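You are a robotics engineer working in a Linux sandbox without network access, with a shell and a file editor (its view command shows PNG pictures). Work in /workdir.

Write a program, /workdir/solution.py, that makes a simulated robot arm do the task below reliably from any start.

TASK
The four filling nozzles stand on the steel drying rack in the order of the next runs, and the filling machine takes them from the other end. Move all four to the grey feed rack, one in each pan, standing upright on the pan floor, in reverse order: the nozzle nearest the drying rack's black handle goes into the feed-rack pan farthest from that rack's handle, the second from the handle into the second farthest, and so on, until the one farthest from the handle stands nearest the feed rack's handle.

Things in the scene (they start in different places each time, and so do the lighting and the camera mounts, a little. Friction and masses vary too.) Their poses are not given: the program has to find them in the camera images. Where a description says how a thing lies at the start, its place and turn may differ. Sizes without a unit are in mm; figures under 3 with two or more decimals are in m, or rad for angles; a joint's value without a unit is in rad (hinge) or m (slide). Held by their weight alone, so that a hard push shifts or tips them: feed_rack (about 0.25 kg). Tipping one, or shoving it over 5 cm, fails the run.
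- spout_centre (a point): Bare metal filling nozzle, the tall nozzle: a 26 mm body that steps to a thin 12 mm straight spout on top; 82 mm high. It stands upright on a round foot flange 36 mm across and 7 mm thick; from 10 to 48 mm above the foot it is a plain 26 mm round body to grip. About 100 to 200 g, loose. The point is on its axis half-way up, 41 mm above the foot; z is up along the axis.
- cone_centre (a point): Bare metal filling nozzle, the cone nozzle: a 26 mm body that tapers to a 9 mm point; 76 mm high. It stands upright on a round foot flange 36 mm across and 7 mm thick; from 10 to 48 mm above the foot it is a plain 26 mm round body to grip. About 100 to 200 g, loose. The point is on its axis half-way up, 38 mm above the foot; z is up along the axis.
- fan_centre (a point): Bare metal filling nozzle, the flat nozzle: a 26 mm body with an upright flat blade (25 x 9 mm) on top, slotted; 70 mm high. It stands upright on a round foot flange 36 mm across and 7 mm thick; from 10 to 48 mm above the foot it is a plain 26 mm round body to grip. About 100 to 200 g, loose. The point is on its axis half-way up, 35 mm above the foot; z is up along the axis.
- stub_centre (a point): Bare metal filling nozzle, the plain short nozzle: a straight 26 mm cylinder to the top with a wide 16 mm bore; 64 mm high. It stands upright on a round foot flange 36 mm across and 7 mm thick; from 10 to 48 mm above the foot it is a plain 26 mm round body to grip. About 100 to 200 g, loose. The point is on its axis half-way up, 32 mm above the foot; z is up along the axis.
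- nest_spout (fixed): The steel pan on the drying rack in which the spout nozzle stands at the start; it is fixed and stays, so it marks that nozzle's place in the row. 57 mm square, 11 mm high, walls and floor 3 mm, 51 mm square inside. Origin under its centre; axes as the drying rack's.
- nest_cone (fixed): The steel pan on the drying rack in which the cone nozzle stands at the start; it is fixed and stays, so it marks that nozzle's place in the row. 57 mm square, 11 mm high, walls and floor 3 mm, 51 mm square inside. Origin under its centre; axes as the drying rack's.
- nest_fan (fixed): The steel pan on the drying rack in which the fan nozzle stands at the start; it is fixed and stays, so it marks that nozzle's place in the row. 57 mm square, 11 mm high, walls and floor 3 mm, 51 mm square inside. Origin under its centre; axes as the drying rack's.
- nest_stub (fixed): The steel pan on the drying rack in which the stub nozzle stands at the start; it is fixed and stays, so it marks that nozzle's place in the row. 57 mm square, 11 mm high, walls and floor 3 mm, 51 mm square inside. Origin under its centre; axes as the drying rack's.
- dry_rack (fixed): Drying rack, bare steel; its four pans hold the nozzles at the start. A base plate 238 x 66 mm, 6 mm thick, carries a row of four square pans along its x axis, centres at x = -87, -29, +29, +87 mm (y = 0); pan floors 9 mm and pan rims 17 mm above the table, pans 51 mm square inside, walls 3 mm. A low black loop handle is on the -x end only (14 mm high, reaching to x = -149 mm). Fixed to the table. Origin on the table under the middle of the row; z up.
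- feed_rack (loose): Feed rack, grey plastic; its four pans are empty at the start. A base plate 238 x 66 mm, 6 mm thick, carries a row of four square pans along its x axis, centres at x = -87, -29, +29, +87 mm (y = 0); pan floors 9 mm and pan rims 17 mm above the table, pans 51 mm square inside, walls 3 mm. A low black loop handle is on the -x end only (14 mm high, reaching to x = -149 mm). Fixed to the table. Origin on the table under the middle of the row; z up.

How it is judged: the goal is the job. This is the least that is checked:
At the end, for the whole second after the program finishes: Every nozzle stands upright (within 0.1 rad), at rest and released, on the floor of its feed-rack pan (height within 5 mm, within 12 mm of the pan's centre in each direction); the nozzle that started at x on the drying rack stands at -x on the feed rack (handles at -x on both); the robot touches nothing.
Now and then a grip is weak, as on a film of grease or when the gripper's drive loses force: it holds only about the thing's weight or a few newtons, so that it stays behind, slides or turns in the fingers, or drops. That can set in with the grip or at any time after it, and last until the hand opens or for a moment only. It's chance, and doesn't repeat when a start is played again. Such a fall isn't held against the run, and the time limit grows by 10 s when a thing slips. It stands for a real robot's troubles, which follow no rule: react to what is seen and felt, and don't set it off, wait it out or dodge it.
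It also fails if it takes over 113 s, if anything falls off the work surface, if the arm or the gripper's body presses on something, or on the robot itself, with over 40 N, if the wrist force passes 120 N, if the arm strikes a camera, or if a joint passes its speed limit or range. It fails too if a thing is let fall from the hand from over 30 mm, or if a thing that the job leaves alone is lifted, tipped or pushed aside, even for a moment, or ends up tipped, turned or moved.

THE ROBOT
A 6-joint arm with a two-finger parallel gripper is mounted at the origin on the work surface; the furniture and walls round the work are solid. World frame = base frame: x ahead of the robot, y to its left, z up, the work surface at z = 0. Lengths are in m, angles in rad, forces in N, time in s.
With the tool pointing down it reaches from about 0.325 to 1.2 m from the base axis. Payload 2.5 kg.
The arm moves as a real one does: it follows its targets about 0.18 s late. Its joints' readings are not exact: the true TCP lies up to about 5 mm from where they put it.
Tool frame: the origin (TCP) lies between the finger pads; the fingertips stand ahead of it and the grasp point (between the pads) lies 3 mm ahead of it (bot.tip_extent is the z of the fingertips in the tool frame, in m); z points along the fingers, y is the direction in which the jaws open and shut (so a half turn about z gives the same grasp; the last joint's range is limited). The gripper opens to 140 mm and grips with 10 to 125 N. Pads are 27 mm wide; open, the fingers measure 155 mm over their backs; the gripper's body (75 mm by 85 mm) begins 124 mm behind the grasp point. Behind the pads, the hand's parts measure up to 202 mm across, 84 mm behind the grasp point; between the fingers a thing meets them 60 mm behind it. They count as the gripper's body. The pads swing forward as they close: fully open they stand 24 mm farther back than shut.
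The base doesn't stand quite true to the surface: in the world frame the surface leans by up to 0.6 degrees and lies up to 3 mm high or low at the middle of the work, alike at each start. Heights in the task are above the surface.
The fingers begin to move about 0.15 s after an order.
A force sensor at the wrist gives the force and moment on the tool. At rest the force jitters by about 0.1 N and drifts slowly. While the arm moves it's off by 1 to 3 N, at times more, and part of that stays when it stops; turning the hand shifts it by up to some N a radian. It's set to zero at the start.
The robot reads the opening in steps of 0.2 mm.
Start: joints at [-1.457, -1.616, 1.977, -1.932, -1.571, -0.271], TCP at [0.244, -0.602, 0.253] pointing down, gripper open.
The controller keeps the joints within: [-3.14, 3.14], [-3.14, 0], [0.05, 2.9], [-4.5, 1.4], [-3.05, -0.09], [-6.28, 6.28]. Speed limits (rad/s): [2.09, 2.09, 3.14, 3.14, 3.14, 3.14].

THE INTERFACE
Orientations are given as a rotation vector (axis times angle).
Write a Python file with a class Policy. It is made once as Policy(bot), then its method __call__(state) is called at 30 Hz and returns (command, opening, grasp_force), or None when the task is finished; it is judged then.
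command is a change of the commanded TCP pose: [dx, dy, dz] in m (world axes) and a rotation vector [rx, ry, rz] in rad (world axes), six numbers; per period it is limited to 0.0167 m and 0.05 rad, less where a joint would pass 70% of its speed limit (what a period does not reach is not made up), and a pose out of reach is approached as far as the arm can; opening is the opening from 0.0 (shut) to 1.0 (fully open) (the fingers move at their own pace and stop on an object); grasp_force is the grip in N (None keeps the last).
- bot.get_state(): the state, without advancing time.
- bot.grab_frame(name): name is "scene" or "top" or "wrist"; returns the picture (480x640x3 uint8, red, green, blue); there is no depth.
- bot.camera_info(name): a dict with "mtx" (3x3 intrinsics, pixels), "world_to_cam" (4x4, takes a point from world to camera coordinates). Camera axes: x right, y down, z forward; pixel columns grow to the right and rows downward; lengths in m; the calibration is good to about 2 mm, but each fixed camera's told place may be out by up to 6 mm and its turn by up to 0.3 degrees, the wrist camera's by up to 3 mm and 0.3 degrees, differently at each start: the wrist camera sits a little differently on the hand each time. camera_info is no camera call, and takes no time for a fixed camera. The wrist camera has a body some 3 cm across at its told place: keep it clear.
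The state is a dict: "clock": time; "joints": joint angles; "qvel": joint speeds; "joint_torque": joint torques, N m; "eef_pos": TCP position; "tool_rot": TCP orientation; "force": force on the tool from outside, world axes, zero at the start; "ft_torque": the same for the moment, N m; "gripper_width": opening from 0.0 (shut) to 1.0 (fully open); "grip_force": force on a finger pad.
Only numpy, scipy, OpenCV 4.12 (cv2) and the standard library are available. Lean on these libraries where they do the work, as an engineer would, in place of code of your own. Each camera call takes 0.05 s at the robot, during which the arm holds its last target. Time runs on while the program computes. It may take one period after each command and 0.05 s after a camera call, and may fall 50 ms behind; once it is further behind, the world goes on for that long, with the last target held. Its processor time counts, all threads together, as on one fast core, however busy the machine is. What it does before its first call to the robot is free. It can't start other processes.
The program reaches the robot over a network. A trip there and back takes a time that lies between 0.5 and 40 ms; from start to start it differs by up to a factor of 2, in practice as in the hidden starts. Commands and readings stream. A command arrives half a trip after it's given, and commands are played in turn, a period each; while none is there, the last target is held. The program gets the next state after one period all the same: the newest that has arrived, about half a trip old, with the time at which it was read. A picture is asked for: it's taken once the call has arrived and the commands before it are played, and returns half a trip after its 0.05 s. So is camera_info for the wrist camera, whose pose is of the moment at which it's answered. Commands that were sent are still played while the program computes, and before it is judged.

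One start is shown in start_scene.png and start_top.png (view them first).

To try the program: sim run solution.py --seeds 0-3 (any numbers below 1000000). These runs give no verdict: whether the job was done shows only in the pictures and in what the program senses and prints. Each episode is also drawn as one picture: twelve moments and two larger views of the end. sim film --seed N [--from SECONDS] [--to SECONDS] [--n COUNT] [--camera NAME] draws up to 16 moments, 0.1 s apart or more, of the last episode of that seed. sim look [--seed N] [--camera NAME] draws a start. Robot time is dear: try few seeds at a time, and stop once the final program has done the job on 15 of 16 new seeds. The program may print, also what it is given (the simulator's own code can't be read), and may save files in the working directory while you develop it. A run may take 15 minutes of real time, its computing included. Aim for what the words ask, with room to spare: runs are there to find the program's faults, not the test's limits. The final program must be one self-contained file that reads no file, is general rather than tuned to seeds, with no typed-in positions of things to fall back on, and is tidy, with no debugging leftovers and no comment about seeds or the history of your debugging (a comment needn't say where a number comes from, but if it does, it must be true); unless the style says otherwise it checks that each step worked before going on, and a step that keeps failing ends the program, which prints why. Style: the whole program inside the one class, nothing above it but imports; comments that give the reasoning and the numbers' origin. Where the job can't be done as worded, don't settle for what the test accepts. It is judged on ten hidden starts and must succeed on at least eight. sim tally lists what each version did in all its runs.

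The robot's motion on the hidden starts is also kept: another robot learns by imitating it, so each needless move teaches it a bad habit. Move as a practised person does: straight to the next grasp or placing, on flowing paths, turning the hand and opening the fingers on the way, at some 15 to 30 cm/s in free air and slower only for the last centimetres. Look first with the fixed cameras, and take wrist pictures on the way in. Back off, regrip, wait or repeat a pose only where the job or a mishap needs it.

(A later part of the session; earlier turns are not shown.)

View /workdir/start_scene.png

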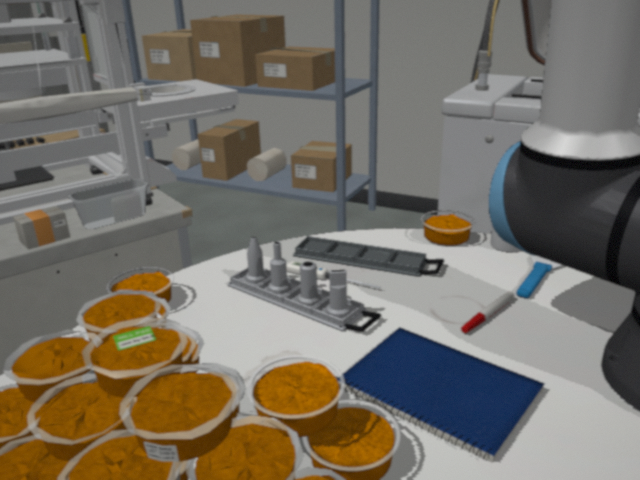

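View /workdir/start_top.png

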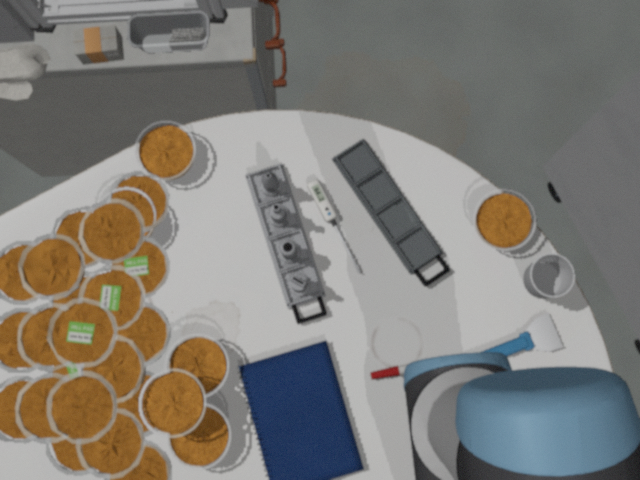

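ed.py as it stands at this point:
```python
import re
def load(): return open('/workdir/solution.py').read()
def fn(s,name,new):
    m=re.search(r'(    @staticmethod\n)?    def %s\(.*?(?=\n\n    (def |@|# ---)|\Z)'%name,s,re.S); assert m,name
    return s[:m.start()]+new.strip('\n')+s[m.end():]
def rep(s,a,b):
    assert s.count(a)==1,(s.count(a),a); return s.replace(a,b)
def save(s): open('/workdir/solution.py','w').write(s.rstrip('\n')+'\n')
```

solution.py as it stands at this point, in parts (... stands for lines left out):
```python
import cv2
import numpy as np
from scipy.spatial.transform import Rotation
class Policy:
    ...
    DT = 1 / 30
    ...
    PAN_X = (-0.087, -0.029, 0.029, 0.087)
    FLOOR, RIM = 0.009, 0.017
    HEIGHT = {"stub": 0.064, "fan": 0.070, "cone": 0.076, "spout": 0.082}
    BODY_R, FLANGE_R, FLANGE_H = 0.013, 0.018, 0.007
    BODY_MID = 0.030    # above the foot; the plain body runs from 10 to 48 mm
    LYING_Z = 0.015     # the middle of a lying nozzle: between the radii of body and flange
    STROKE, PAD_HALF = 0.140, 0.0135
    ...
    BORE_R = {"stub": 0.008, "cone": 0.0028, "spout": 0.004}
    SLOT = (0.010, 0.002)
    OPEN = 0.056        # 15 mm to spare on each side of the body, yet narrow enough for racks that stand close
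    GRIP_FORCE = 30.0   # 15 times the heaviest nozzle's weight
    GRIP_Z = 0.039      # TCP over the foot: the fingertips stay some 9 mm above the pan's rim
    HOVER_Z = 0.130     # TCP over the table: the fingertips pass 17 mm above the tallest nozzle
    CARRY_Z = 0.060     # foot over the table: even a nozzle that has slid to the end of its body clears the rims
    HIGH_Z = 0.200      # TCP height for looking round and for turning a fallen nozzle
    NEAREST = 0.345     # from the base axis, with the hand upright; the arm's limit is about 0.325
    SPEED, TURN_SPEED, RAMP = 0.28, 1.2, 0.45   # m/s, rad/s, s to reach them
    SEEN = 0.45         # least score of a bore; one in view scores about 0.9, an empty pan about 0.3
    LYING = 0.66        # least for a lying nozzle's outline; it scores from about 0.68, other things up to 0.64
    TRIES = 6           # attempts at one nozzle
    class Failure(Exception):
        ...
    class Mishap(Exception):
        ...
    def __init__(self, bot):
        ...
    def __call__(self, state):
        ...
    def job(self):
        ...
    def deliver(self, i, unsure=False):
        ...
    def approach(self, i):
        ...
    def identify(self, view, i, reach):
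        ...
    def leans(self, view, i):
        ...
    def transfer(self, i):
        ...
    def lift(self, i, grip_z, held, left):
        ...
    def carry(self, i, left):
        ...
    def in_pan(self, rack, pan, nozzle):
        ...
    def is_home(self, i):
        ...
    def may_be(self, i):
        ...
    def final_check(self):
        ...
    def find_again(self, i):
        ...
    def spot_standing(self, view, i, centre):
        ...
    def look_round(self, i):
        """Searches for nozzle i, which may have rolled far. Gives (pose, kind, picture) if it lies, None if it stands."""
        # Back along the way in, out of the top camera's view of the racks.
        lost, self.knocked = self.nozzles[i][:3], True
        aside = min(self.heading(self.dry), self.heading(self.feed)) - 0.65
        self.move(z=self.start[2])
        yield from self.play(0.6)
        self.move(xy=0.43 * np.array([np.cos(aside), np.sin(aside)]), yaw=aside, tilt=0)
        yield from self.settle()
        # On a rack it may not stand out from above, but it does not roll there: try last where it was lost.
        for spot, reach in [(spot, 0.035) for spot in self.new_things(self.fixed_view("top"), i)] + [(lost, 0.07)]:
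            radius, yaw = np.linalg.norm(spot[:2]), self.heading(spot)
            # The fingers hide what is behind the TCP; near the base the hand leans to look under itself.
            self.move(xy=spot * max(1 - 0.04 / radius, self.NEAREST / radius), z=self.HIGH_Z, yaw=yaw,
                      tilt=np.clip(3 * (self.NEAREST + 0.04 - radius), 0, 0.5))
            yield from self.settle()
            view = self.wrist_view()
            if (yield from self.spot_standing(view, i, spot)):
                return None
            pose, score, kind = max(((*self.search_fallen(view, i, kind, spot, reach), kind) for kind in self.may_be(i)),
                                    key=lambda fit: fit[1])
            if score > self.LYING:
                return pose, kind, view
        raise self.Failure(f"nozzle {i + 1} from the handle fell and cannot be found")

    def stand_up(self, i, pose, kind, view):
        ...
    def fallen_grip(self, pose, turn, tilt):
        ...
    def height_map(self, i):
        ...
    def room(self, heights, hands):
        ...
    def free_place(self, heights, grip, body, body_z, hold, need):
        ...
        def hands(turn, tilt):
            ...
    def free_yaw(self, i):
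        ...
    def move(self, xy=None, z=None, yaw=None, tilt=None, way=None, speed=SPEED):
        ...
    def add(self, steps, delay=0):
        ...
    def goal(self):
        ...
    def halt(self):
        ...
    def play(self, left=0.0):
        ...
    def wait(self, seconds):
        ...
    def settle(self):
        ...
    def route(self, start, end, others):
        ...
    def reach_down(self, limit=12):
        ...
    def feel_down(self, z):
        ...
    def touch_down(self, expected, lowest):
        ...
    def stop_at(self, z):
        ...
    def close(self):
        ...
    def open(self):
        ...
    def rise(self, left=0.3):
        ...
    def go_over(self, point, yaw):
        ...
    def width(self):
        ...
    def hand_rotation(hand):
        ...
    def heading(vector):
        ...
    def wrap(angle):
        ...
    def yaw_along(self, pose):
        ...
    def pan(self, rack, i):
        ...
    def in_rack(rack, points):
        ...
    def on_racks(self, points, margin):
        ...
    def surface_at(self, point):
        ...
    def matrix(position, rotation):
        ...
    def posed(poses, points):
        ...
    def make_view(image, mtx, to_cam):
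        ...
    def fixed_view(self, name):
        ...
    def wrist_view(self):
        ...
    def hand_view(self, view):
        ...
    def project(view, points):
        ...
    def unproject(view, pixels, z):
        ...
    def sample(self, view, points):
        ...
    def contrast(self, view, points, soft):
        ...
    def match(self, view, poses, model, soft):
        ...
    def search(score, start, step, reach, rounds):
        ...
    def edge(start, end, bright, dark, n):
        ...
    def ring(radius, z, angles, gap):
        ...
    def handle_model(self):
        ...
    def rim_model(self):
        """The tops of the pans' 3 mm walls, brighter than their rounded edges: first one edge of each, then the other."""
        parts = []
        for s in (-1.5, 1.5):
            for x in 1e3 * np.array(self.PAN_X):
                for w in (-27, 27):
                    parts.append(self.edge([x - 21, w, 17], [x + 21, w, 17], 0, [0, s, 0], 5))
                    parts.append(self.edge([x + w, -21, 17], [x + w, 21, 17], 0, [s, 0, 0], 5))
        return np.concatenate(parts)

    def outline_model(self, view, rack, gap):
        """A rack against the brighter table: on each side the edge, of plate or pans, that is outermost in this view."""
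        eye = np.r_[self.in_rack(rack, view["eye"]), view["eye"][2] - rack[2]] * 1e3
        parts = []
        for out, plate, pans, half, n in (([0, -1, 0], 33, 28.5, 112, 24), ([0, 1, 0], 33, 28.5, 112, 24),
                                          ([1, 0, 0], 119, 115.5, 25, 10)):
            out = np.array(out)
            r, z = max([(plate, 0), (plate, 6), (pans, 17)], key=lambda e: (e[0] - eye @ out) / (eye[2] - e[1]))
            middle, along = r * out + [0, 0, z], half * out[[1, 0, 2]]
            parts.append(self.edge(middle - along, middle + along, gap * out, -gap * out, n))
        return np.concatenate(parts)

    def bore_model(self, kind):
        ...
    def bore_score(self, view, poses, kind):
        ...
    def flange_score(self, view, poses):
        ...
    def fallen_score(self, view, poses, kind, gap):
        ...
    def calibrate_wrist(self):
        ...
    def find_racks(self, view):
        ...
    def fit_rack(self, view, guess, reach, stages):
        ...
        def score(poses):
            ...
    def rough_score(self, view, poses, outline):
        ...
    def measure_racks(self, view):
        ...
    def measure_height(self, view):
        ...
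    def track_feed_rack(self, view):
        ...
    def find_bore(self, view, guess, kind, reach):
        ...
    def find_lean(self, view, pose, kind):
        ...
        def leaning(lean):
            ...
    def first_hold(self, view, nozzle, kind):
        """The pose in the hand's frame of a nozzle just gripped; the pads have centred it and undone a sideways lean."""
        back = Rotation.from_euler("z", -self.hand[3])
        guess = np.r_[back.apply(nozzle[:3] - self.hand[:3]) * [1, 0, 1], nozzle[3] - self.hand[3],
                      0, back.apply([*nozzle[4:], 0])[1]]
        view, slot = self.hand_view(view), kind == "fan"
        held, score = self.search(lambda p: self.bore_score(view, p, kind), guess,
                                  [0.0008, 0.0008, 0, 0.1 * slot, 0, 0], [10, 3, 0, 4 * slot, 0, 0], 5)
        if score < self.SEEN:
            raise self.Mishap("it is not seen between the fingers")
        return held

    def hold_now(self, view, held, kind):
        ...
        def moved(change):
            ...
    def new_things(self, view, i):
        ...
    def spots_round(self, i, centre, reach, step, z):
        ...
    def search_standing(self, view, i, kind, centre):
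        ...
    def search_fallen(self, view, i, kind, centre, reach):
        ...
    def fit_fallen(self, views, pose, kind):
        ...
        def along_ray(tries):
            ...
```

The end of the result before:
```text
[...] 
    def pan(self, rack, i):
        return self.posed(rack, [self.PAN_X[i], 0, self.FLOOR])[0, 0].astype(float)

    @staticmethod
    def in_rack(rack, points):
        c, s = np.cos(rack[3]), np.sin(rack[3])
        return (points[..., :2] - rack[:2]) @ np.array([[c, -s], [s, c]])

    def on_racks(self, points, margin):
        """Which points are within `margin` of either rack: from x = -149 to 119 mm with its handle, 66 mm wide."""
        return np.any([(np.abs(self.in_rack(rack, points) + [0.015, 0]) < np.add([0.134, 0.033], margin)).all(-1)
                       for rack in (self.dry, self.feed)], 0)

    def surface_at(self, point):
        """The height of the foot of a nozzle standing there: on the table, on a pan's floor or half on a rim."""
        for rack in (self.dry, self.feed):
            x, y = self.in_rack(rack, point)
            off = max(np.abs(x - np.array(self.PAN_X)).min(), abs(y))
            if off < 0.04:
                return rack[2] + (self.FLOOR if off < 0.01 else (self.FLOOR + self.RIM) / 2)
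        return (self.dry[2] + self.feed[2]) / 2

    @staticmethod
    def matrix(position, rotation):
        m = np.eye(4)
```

```bash
cd /workdir; cat > e10.py <<'E'
from ed import *
s=load()
s=rep(s,'"""Searches for nozzle i, which may have rolled far. Gives (pose, kind, picture) if it lies, None if it stands."""','"""Searches for nozzle i, which may have rolled far: (pose, kind, picture) if it lies, None if it stands."""')
s=rep(s,'''            pose, score, kind = max(((*self.search_fallen(view, i, kind, spot, reach), kind) for kind in self.may_be(i)),
                                    key=lambda fit: fit[1])''','''            fits = [(*self.search_fallen(view, i, kind, spot, reach), kind) for kind in self.may_be(i)]
            pose, score, kind = max(fits, key=lambda fit: fit[1])''')
s=rep(s,"brighter than their rounded edges: first one edge of each, then the other.","brighter than their rounded edges: one edge of each, then the other.")
s=rep(s,"on each side the edge, of plate or pans, that is outermost in this view.","on each side the edge, of plate or pans, outermost in this view.")
s=rep(s,"The pose in the hand's frame of a nozzle just gripped; the pads have centred it and undone a sideways lean.","The pose in the hand's frame of a nozzle just gripped; the pads have centred it and undone any side lean.")
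save(s)
E
python3 e10.py; awk 'length>120' solution.py; sim run solution.py --seeds 100-107 | tee run1.txt | grep -v drawn
```

```text
seed 100: ran (29.43 s, 0.08 s of it while the program computed)
  peaks (forces smoothed over 0.04 s; joint_speed as a share of its limit): {'wrist_N': 22.03, 'joint_speed': 0.42}
  printed:
    All four nozzles stand in the feed rack.
seed 101: ran (26.53 s, 0.11 s of it while the program computed)
  peaks (forces smoothed over 0.04 s; joint_speed as a share of its limit): {'wrist_N': 25.84, 'joint_speed': 0.4}
  printed:
    All four nozzles stand in the feed rack.
seed 102: ran (30.47 s, 0.17 s of it while the program computed)
  peaks (forces smoothed over 0.04 s; joint_speed as a share of its limit): {'wrist_N': 26.05, 'joint_speed': 0.41}
  printed:
    12.2 s, nozzle 4 from the handle: the grip gave way
    All four nozzles stand in the feed rack.
seed 103: ran (28.45 s)
  peaks (forces smoothed over 0.04 s; joint_speed as a share of its limit): {'wrist_N': 27.29, 'joint_speed': 0.38}
  printed:
    All four nozzles stand in the feed rack.
seed 104: ran (27.72 s)
  peaks (forces smoothed over 0.04 s; joint_speed as a share of its limit): {'wrist_N': 29.86, 'joint_speed': 0.4}
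  printed:
    All four nozzles stand in the feed rack.
seed 105: ran (30.42 s, 0.12 s of it while the program computed)
  peaks (forces smoothed over 0.04 s; joint_speed as a share of its limit): {'wrist_N': 28.13, 'joint_speed': 0.39}
  printed:
    18.0 s, nozzle 2 from the handle: the grip gave way
    All four nozzles stand in the feed rack.
seed 106: ran (27.29 s, 0.07 s of it while the program computed)
  peaks (forces smoothed over 0.04 s; joint_speed as a share of its limit): {'wrist_N': 29.19, 'joint_speed': 0.37}
  printed:
    All four nozzles stand in the feed rack.
seed 107: ran (27.92 s, 0.11 s of it while the program computed)
  peaks (forces smoothed over 0.04 s; joint_speed as a share of its limit): {'wrist_N': 27.33, 'joint_speed': 0.4}
  printed:
    All four nozzles stand in the feed rack.
8 run
```

```bash
cd /workdir; sim run solution.py --seeds 108-115 | tee run2.txt | grep -v drawn; python3 - <<'E'
import re,cv2,numpy as np
P=re.findall(r'seed (\d+) drawn, picture: (\S+)',open('run1.txt').read()+open('run2.txt').read()); o=[]
for s,p in P:
    im=cv2.imread(p)[675:,150:390].copy(); cv2.putText(im,s,(3,18),0,.6,(0,0,255),2); o.append(im)
print(len(o)); cv2.imwrite('m.png',np.vstack([np.hstack(o[:8]),np.hstack(o[8:16])]))
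E
```

View /workdir/m.png

```text
seed 108: ran (30.99 s, 0.16 s of it while the program computed)
  peaks (forces smoothed over 0.04 s; joint_speed as a share of its limit): {'wrist_N': 24.15, 'joint_speed': 0.43}
  printed:
    All four nozzles stand in the feed rack.
seed 109: ran (28.72 s, 0.15 s of it while the program computed)
  peaks (forces smoothed over 0.04 s; joint_speed as a share of its limit): {'wrist_N': 30.38, 'joint_speed': 0.37}
  printed:
    All four nozzles stand in the feed rack.
seed 110: ran (27.9 s)
  peaks (forces smoothed over 0.04 s; joint_speed as a share of its limit): {'wrist_N': 23.22, 'joint_speed': 0.37}
  printed:
    All four nozzles stand in the feed rack.
seed 111: ran (31.72 s, 0.19 s of it while the program computed)
  peaks (forces smoothed over 0.04 s; joint_speed as a share of its limit): {'wrist_N': 23.98, 'joint_speed': 0.46}
  printed:
    All four nozzles stand in the feed rack.
seed 112: ran (29.63 s)
  peaks (forces smoothed over 0.04 s; joint_speed as a share of its limit): {'wrist_N': 24.9, 'joint_speed': 0.43}
  printed:
    23.0 s, nozzle 3 from the handle: the grip gave way
    All four nozzles stand in the feed rack.
seed 113: ran (29.45 s, 0.05 s of it while the program computed)
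  peaks (forces smoothed over 0.04 s; joint_speed as a share of its limit): {'wrist_N': 26.65, 'joint_speed': 0.42}
  printed:
    All four nozzles stand in the feed rack.
seed 114: ran (26.37 s, 0.12 s of it while the program computed)
  peaks (forces smoothed over 0.04 s; joint_speed as a share of its limit): {'wrist_N': 25.68, 'joint_speed': 0.37}
  printed:
    All four nozzles stand in the feed rack.
seed 115: ran (29.16 s, 0.07 s of it while the program computed)
  peaks (forces smoothed over 0.04 s; joint_speed as a share of its limit): {'wrist_N': 53.18, 'joint_speed': 0.35}
  printed:
    17.0 s, nozzle 2 from the handle: the grip gave way
    All four nozzles stand in the feed rack.
8 run
16
```

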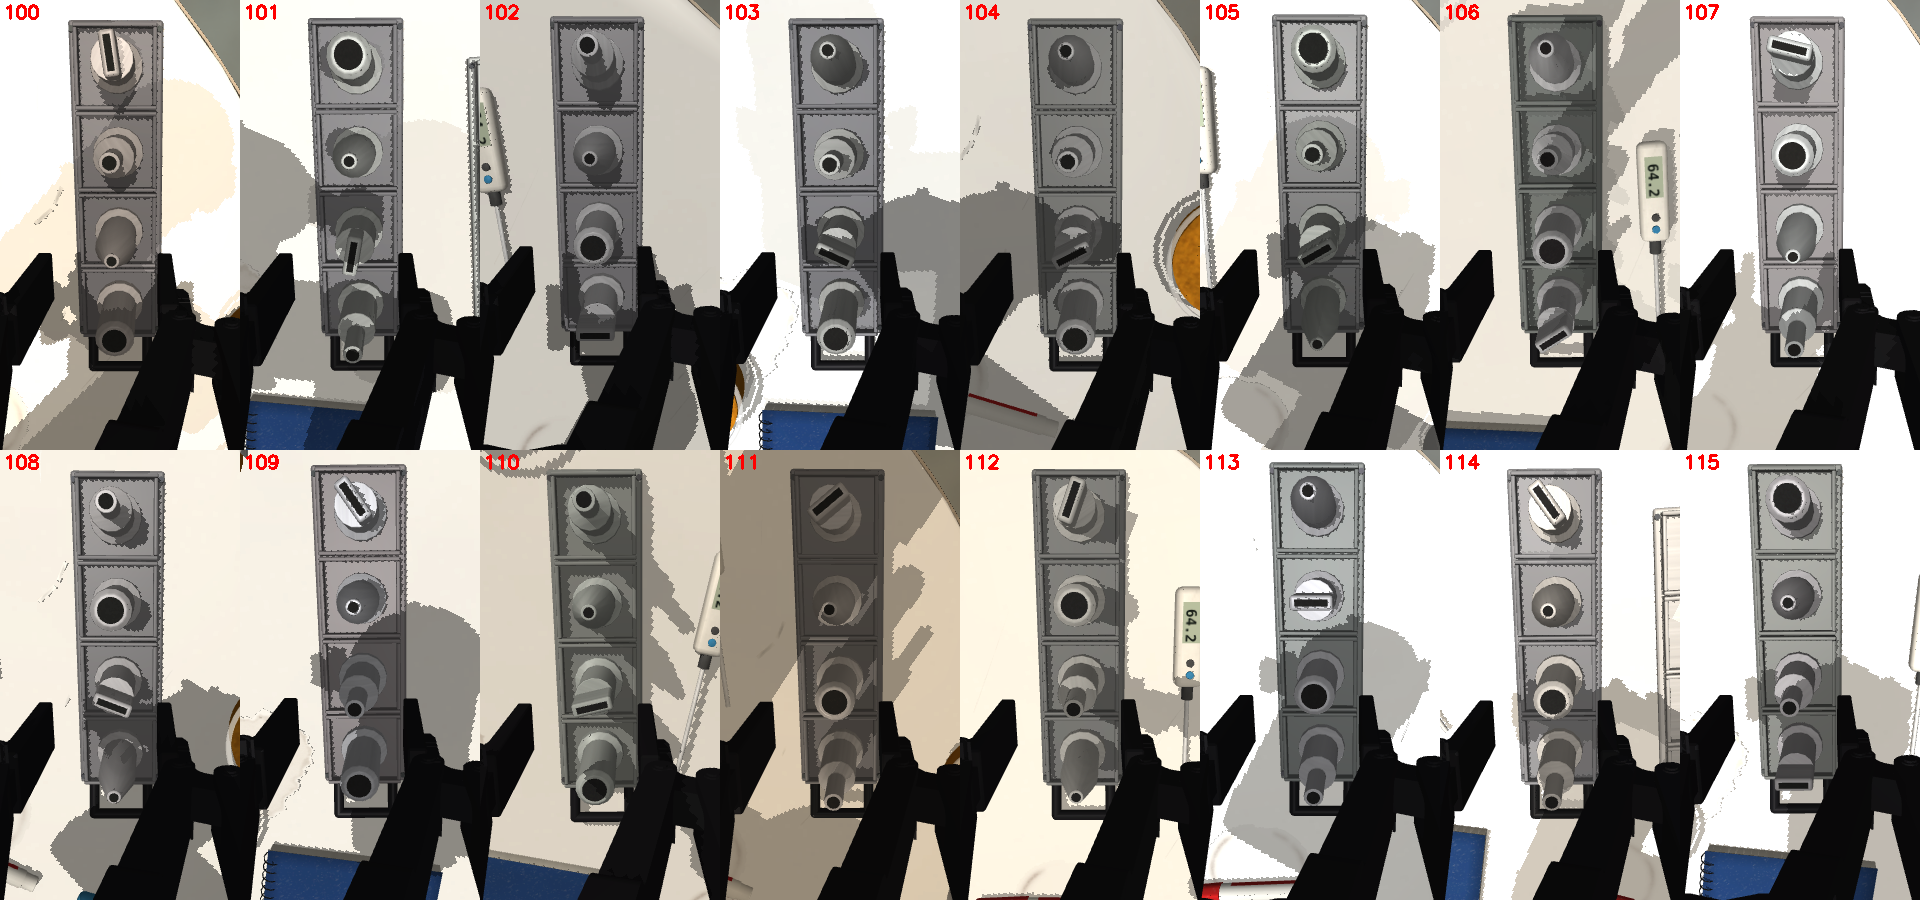

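```bash
cd /workdir; for s in $(seq 100 115); do sim look --seed $s --camera top; done > looks.txt; python3 - <<'E'
import re,cv2,numpy as np
o=[]
for s,p in enumerate(re.findall(r'picture: (\S+)',open('looks.txt').read())):
    im=cv2.resize(cv2.imread(p)[110:345,205:475],None,fx=1.75,fy=1.75,interpolation=cv2.INTER_CUBIC); cv2.putText(im,str(100+s),(3,18),0,.6,(0,0,255),2); o.append(im)
cv2.imwrite('m.png',np.vstack([np.hstack(o[i:i+4]) for i in range(0,16,4)]))
E
sim film --seed 115 --from 16.4 --to 19.4 --n 16 --camera wrist; sim tally
```

View /workdir/m.png

```text
picture: /workdir/pics/part_3_115.png
versions 1-4: 20 runs
version 5, dev.py: 4 runs, on seeds 3-6; peak wrist force 39 N, highest fall 0 mm, largest shift of a thing to be left alone 0 mm
version 6, dev.py: 2 runs, on seeds 7-8; peak wrist force 147 N, highest fall 48 mm, largest shift of a thing to be left alone 30 mm
version 7, dev.py: 2 runs, on seeds 7-8; peak wrist force 30 N, highest fall 40 mm, largest shift of a thing to be left alone 20 mm
version 8, dev.py: 2 runs, on seeds 9-10; peak wrist force 39 N, highest fall 34 mm, largest shift of a thing to be left alone 0 mm
version 9, dev.py: 2 runs, on seeds 11-12; peak wrist force 32 N, highest fall 27 mm, largest shift of a thing to be left alone 0 mm
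version 10, dev.py: 2 runs, on seeds 9-10; peak wrist force 27 N, highest fall 28 mm, largest shift of a thing to be left alone 5 mm
version 11, dev.py: 2 runs, on seeds 13-14; peak wrist force 31 N, highest fall 33 mm, largest shift of a thing to be left alone 1 mm
version 12, dev.py: 1 runs, on seeds 9; peak wrist force 21 N, highest fall 28 mm, largest shift of a thing to be left alone 4 mm
version 13, dev.py: 1 runs, on seeds 13; peak wrist force 28 N, highest fall 33 mm, largest shift of a thing to be left alone 0 mm
version 14, dev.py: 2 runs, on seeds 15-16; peak wrist force 53 N, highest fall 40 mm, largest shift of a thing to be left alone 0 mm
version 15, dev.py: 3 runs, on seeds 15,17-18; peak wrist force 34 N, highest fall 0 mm, largest shift of a thing to be left alone 0 mm
version 16, solution.py as it stands: 16 runs, on seeds 100-115; peak wrist force 53 N, highest fall 0 mm, largest shift of a thing to be left alone 0 mm
```

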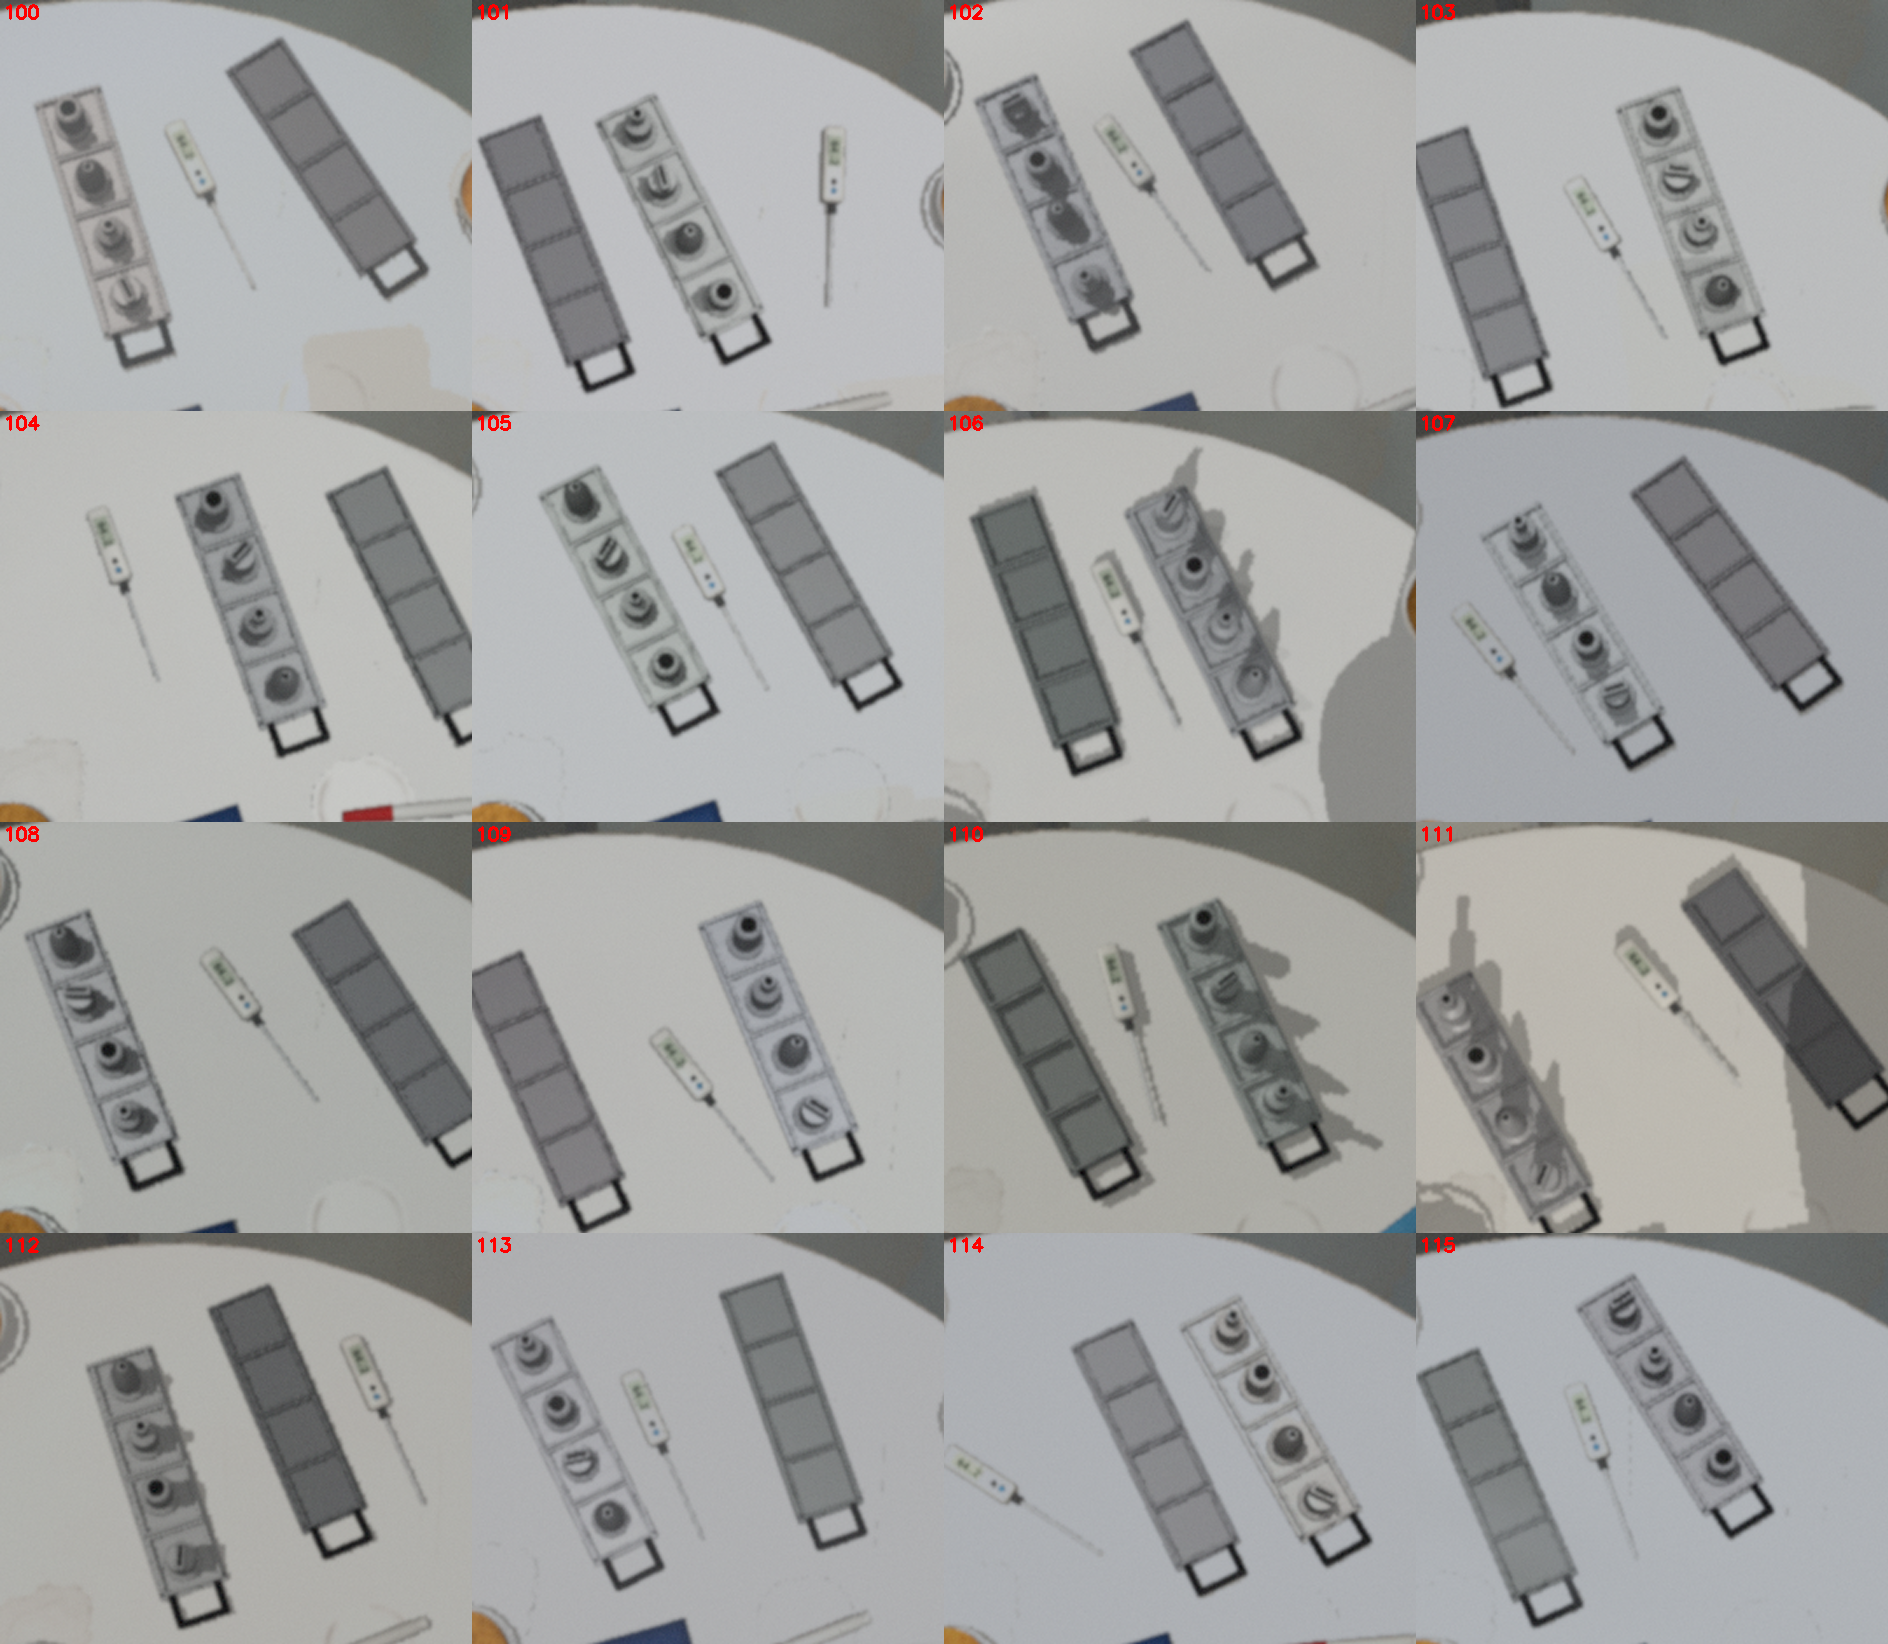

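View /workdir/pics/part_3_115.png

```bash
cd /workdir && sim tally | tail -30; python3 -c "import ast;t=ast.parse(open('solution.py').read());print([type(n).__name__ for n in t.body])"; grep -niE "seed|open\(|imwrite" solution.py
```

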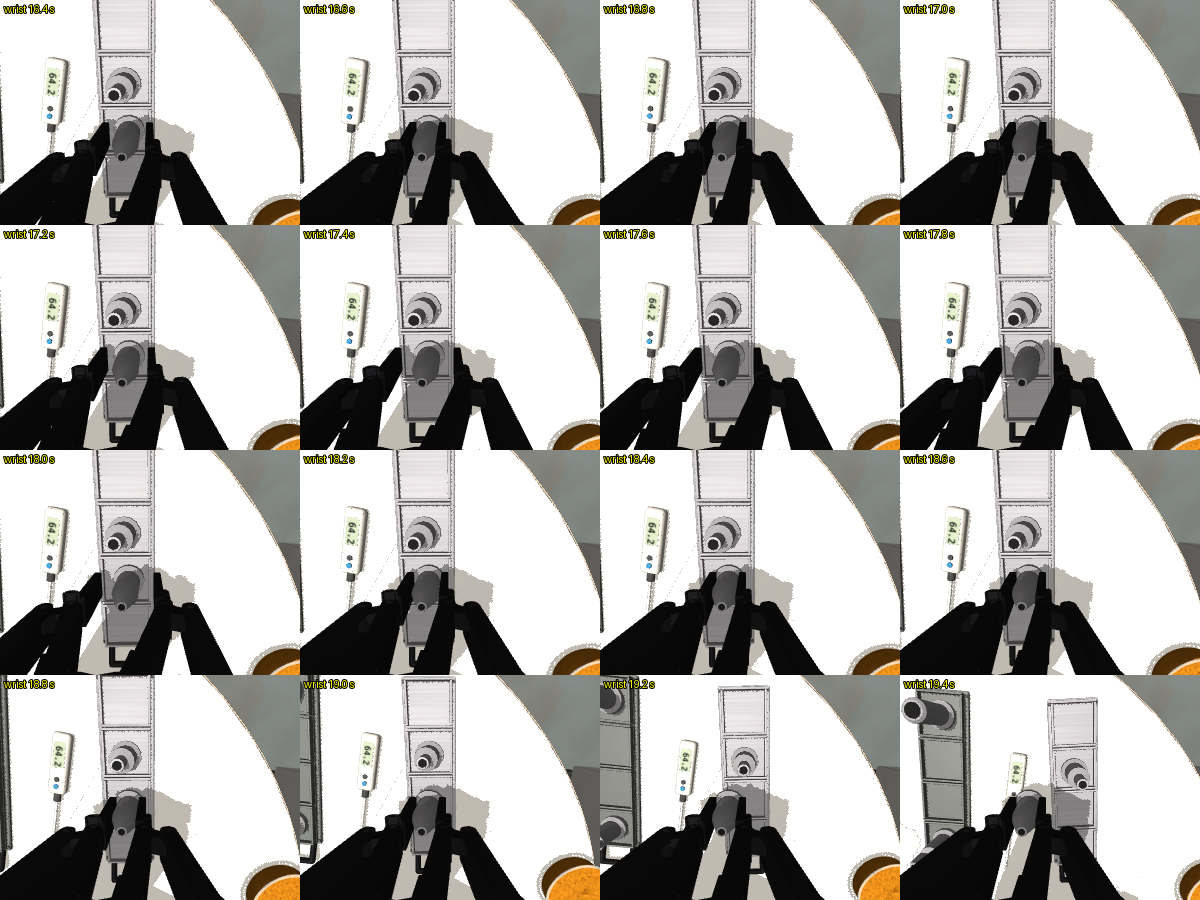

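```text
versions 1-4: 20 runs
version 5, dev.py: 4 runs, on seeds 3-6; peak wrist force 39 N, highest fall 0 mm, largest shift of a thing to be left alone 0 mm
version 6, dev.py: 2 runs, on seeds 7-8; peak wrist force 147 N, highest fall 48 mm, largest shift of a thing to be left alone 30 mm
version 7, dev.py: 2 runs, on seeds 7-8; peak wrist force 30 N, highest fall 40 mm, largest shift of a thing to be left alone 20 mm
version 8, dev.py: 2 runs, on seeds 9-10; peak wrist force 39 N, highest fall 34 mm, largest shift of a thing to be left alone 0 mm
version 9, dev.py: 2 runs, on seeds 11-12; peak wrist force 32 N, highest fall 27 mm, largest shift of a thing to be left alone 0 mm
version 10, dev.py: 2 runs, on seeds 9-10; peak wrist force 27 N, highest fall 28 mm, largest shift of a thing to be left alone 5 mm
version 11, dev.py: 2 runs, on seeds 13-14; peak wrist force 31 N, highest fall 33 mm, largest shift of a thing to be left alone 1 mm
version 12, dev.py: 1 runs, on seeds 9; peak wrist force 21 N, highest fall 28 mm, largest shift of a thing to be left alone 4 mm
version 13, dev.py: 1 runs, on seeds 13; peak wrist force 28 N, highest fall 33 mm, largest shift of a thing to be left alone 0 mm
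version 14, dev.py: 2 runs, on seeds 15-16; peak wrist force 53 N, highest fall 40 mm, largest shift of a thing to be left alone 0 mm
version 15, dev.py: 3 runs, on seeds 15,17-18; peak wrist force 34 N, highest fall 0 mm, largest shift of a thing to be left alone 0 mm
version 16, solution.py as it stands: 16 runs, on seeds 100-115; peak wrist force 53 N, highest fall 0 mm, largest shift of a thing to be left alone 0 mm
['Import', 'Import', 'ImportFrom', 'ClassDef']
116:                yield from self.open()
189:        yield from self.open()
380:        yield from self.open()
577:    def open(self):
```

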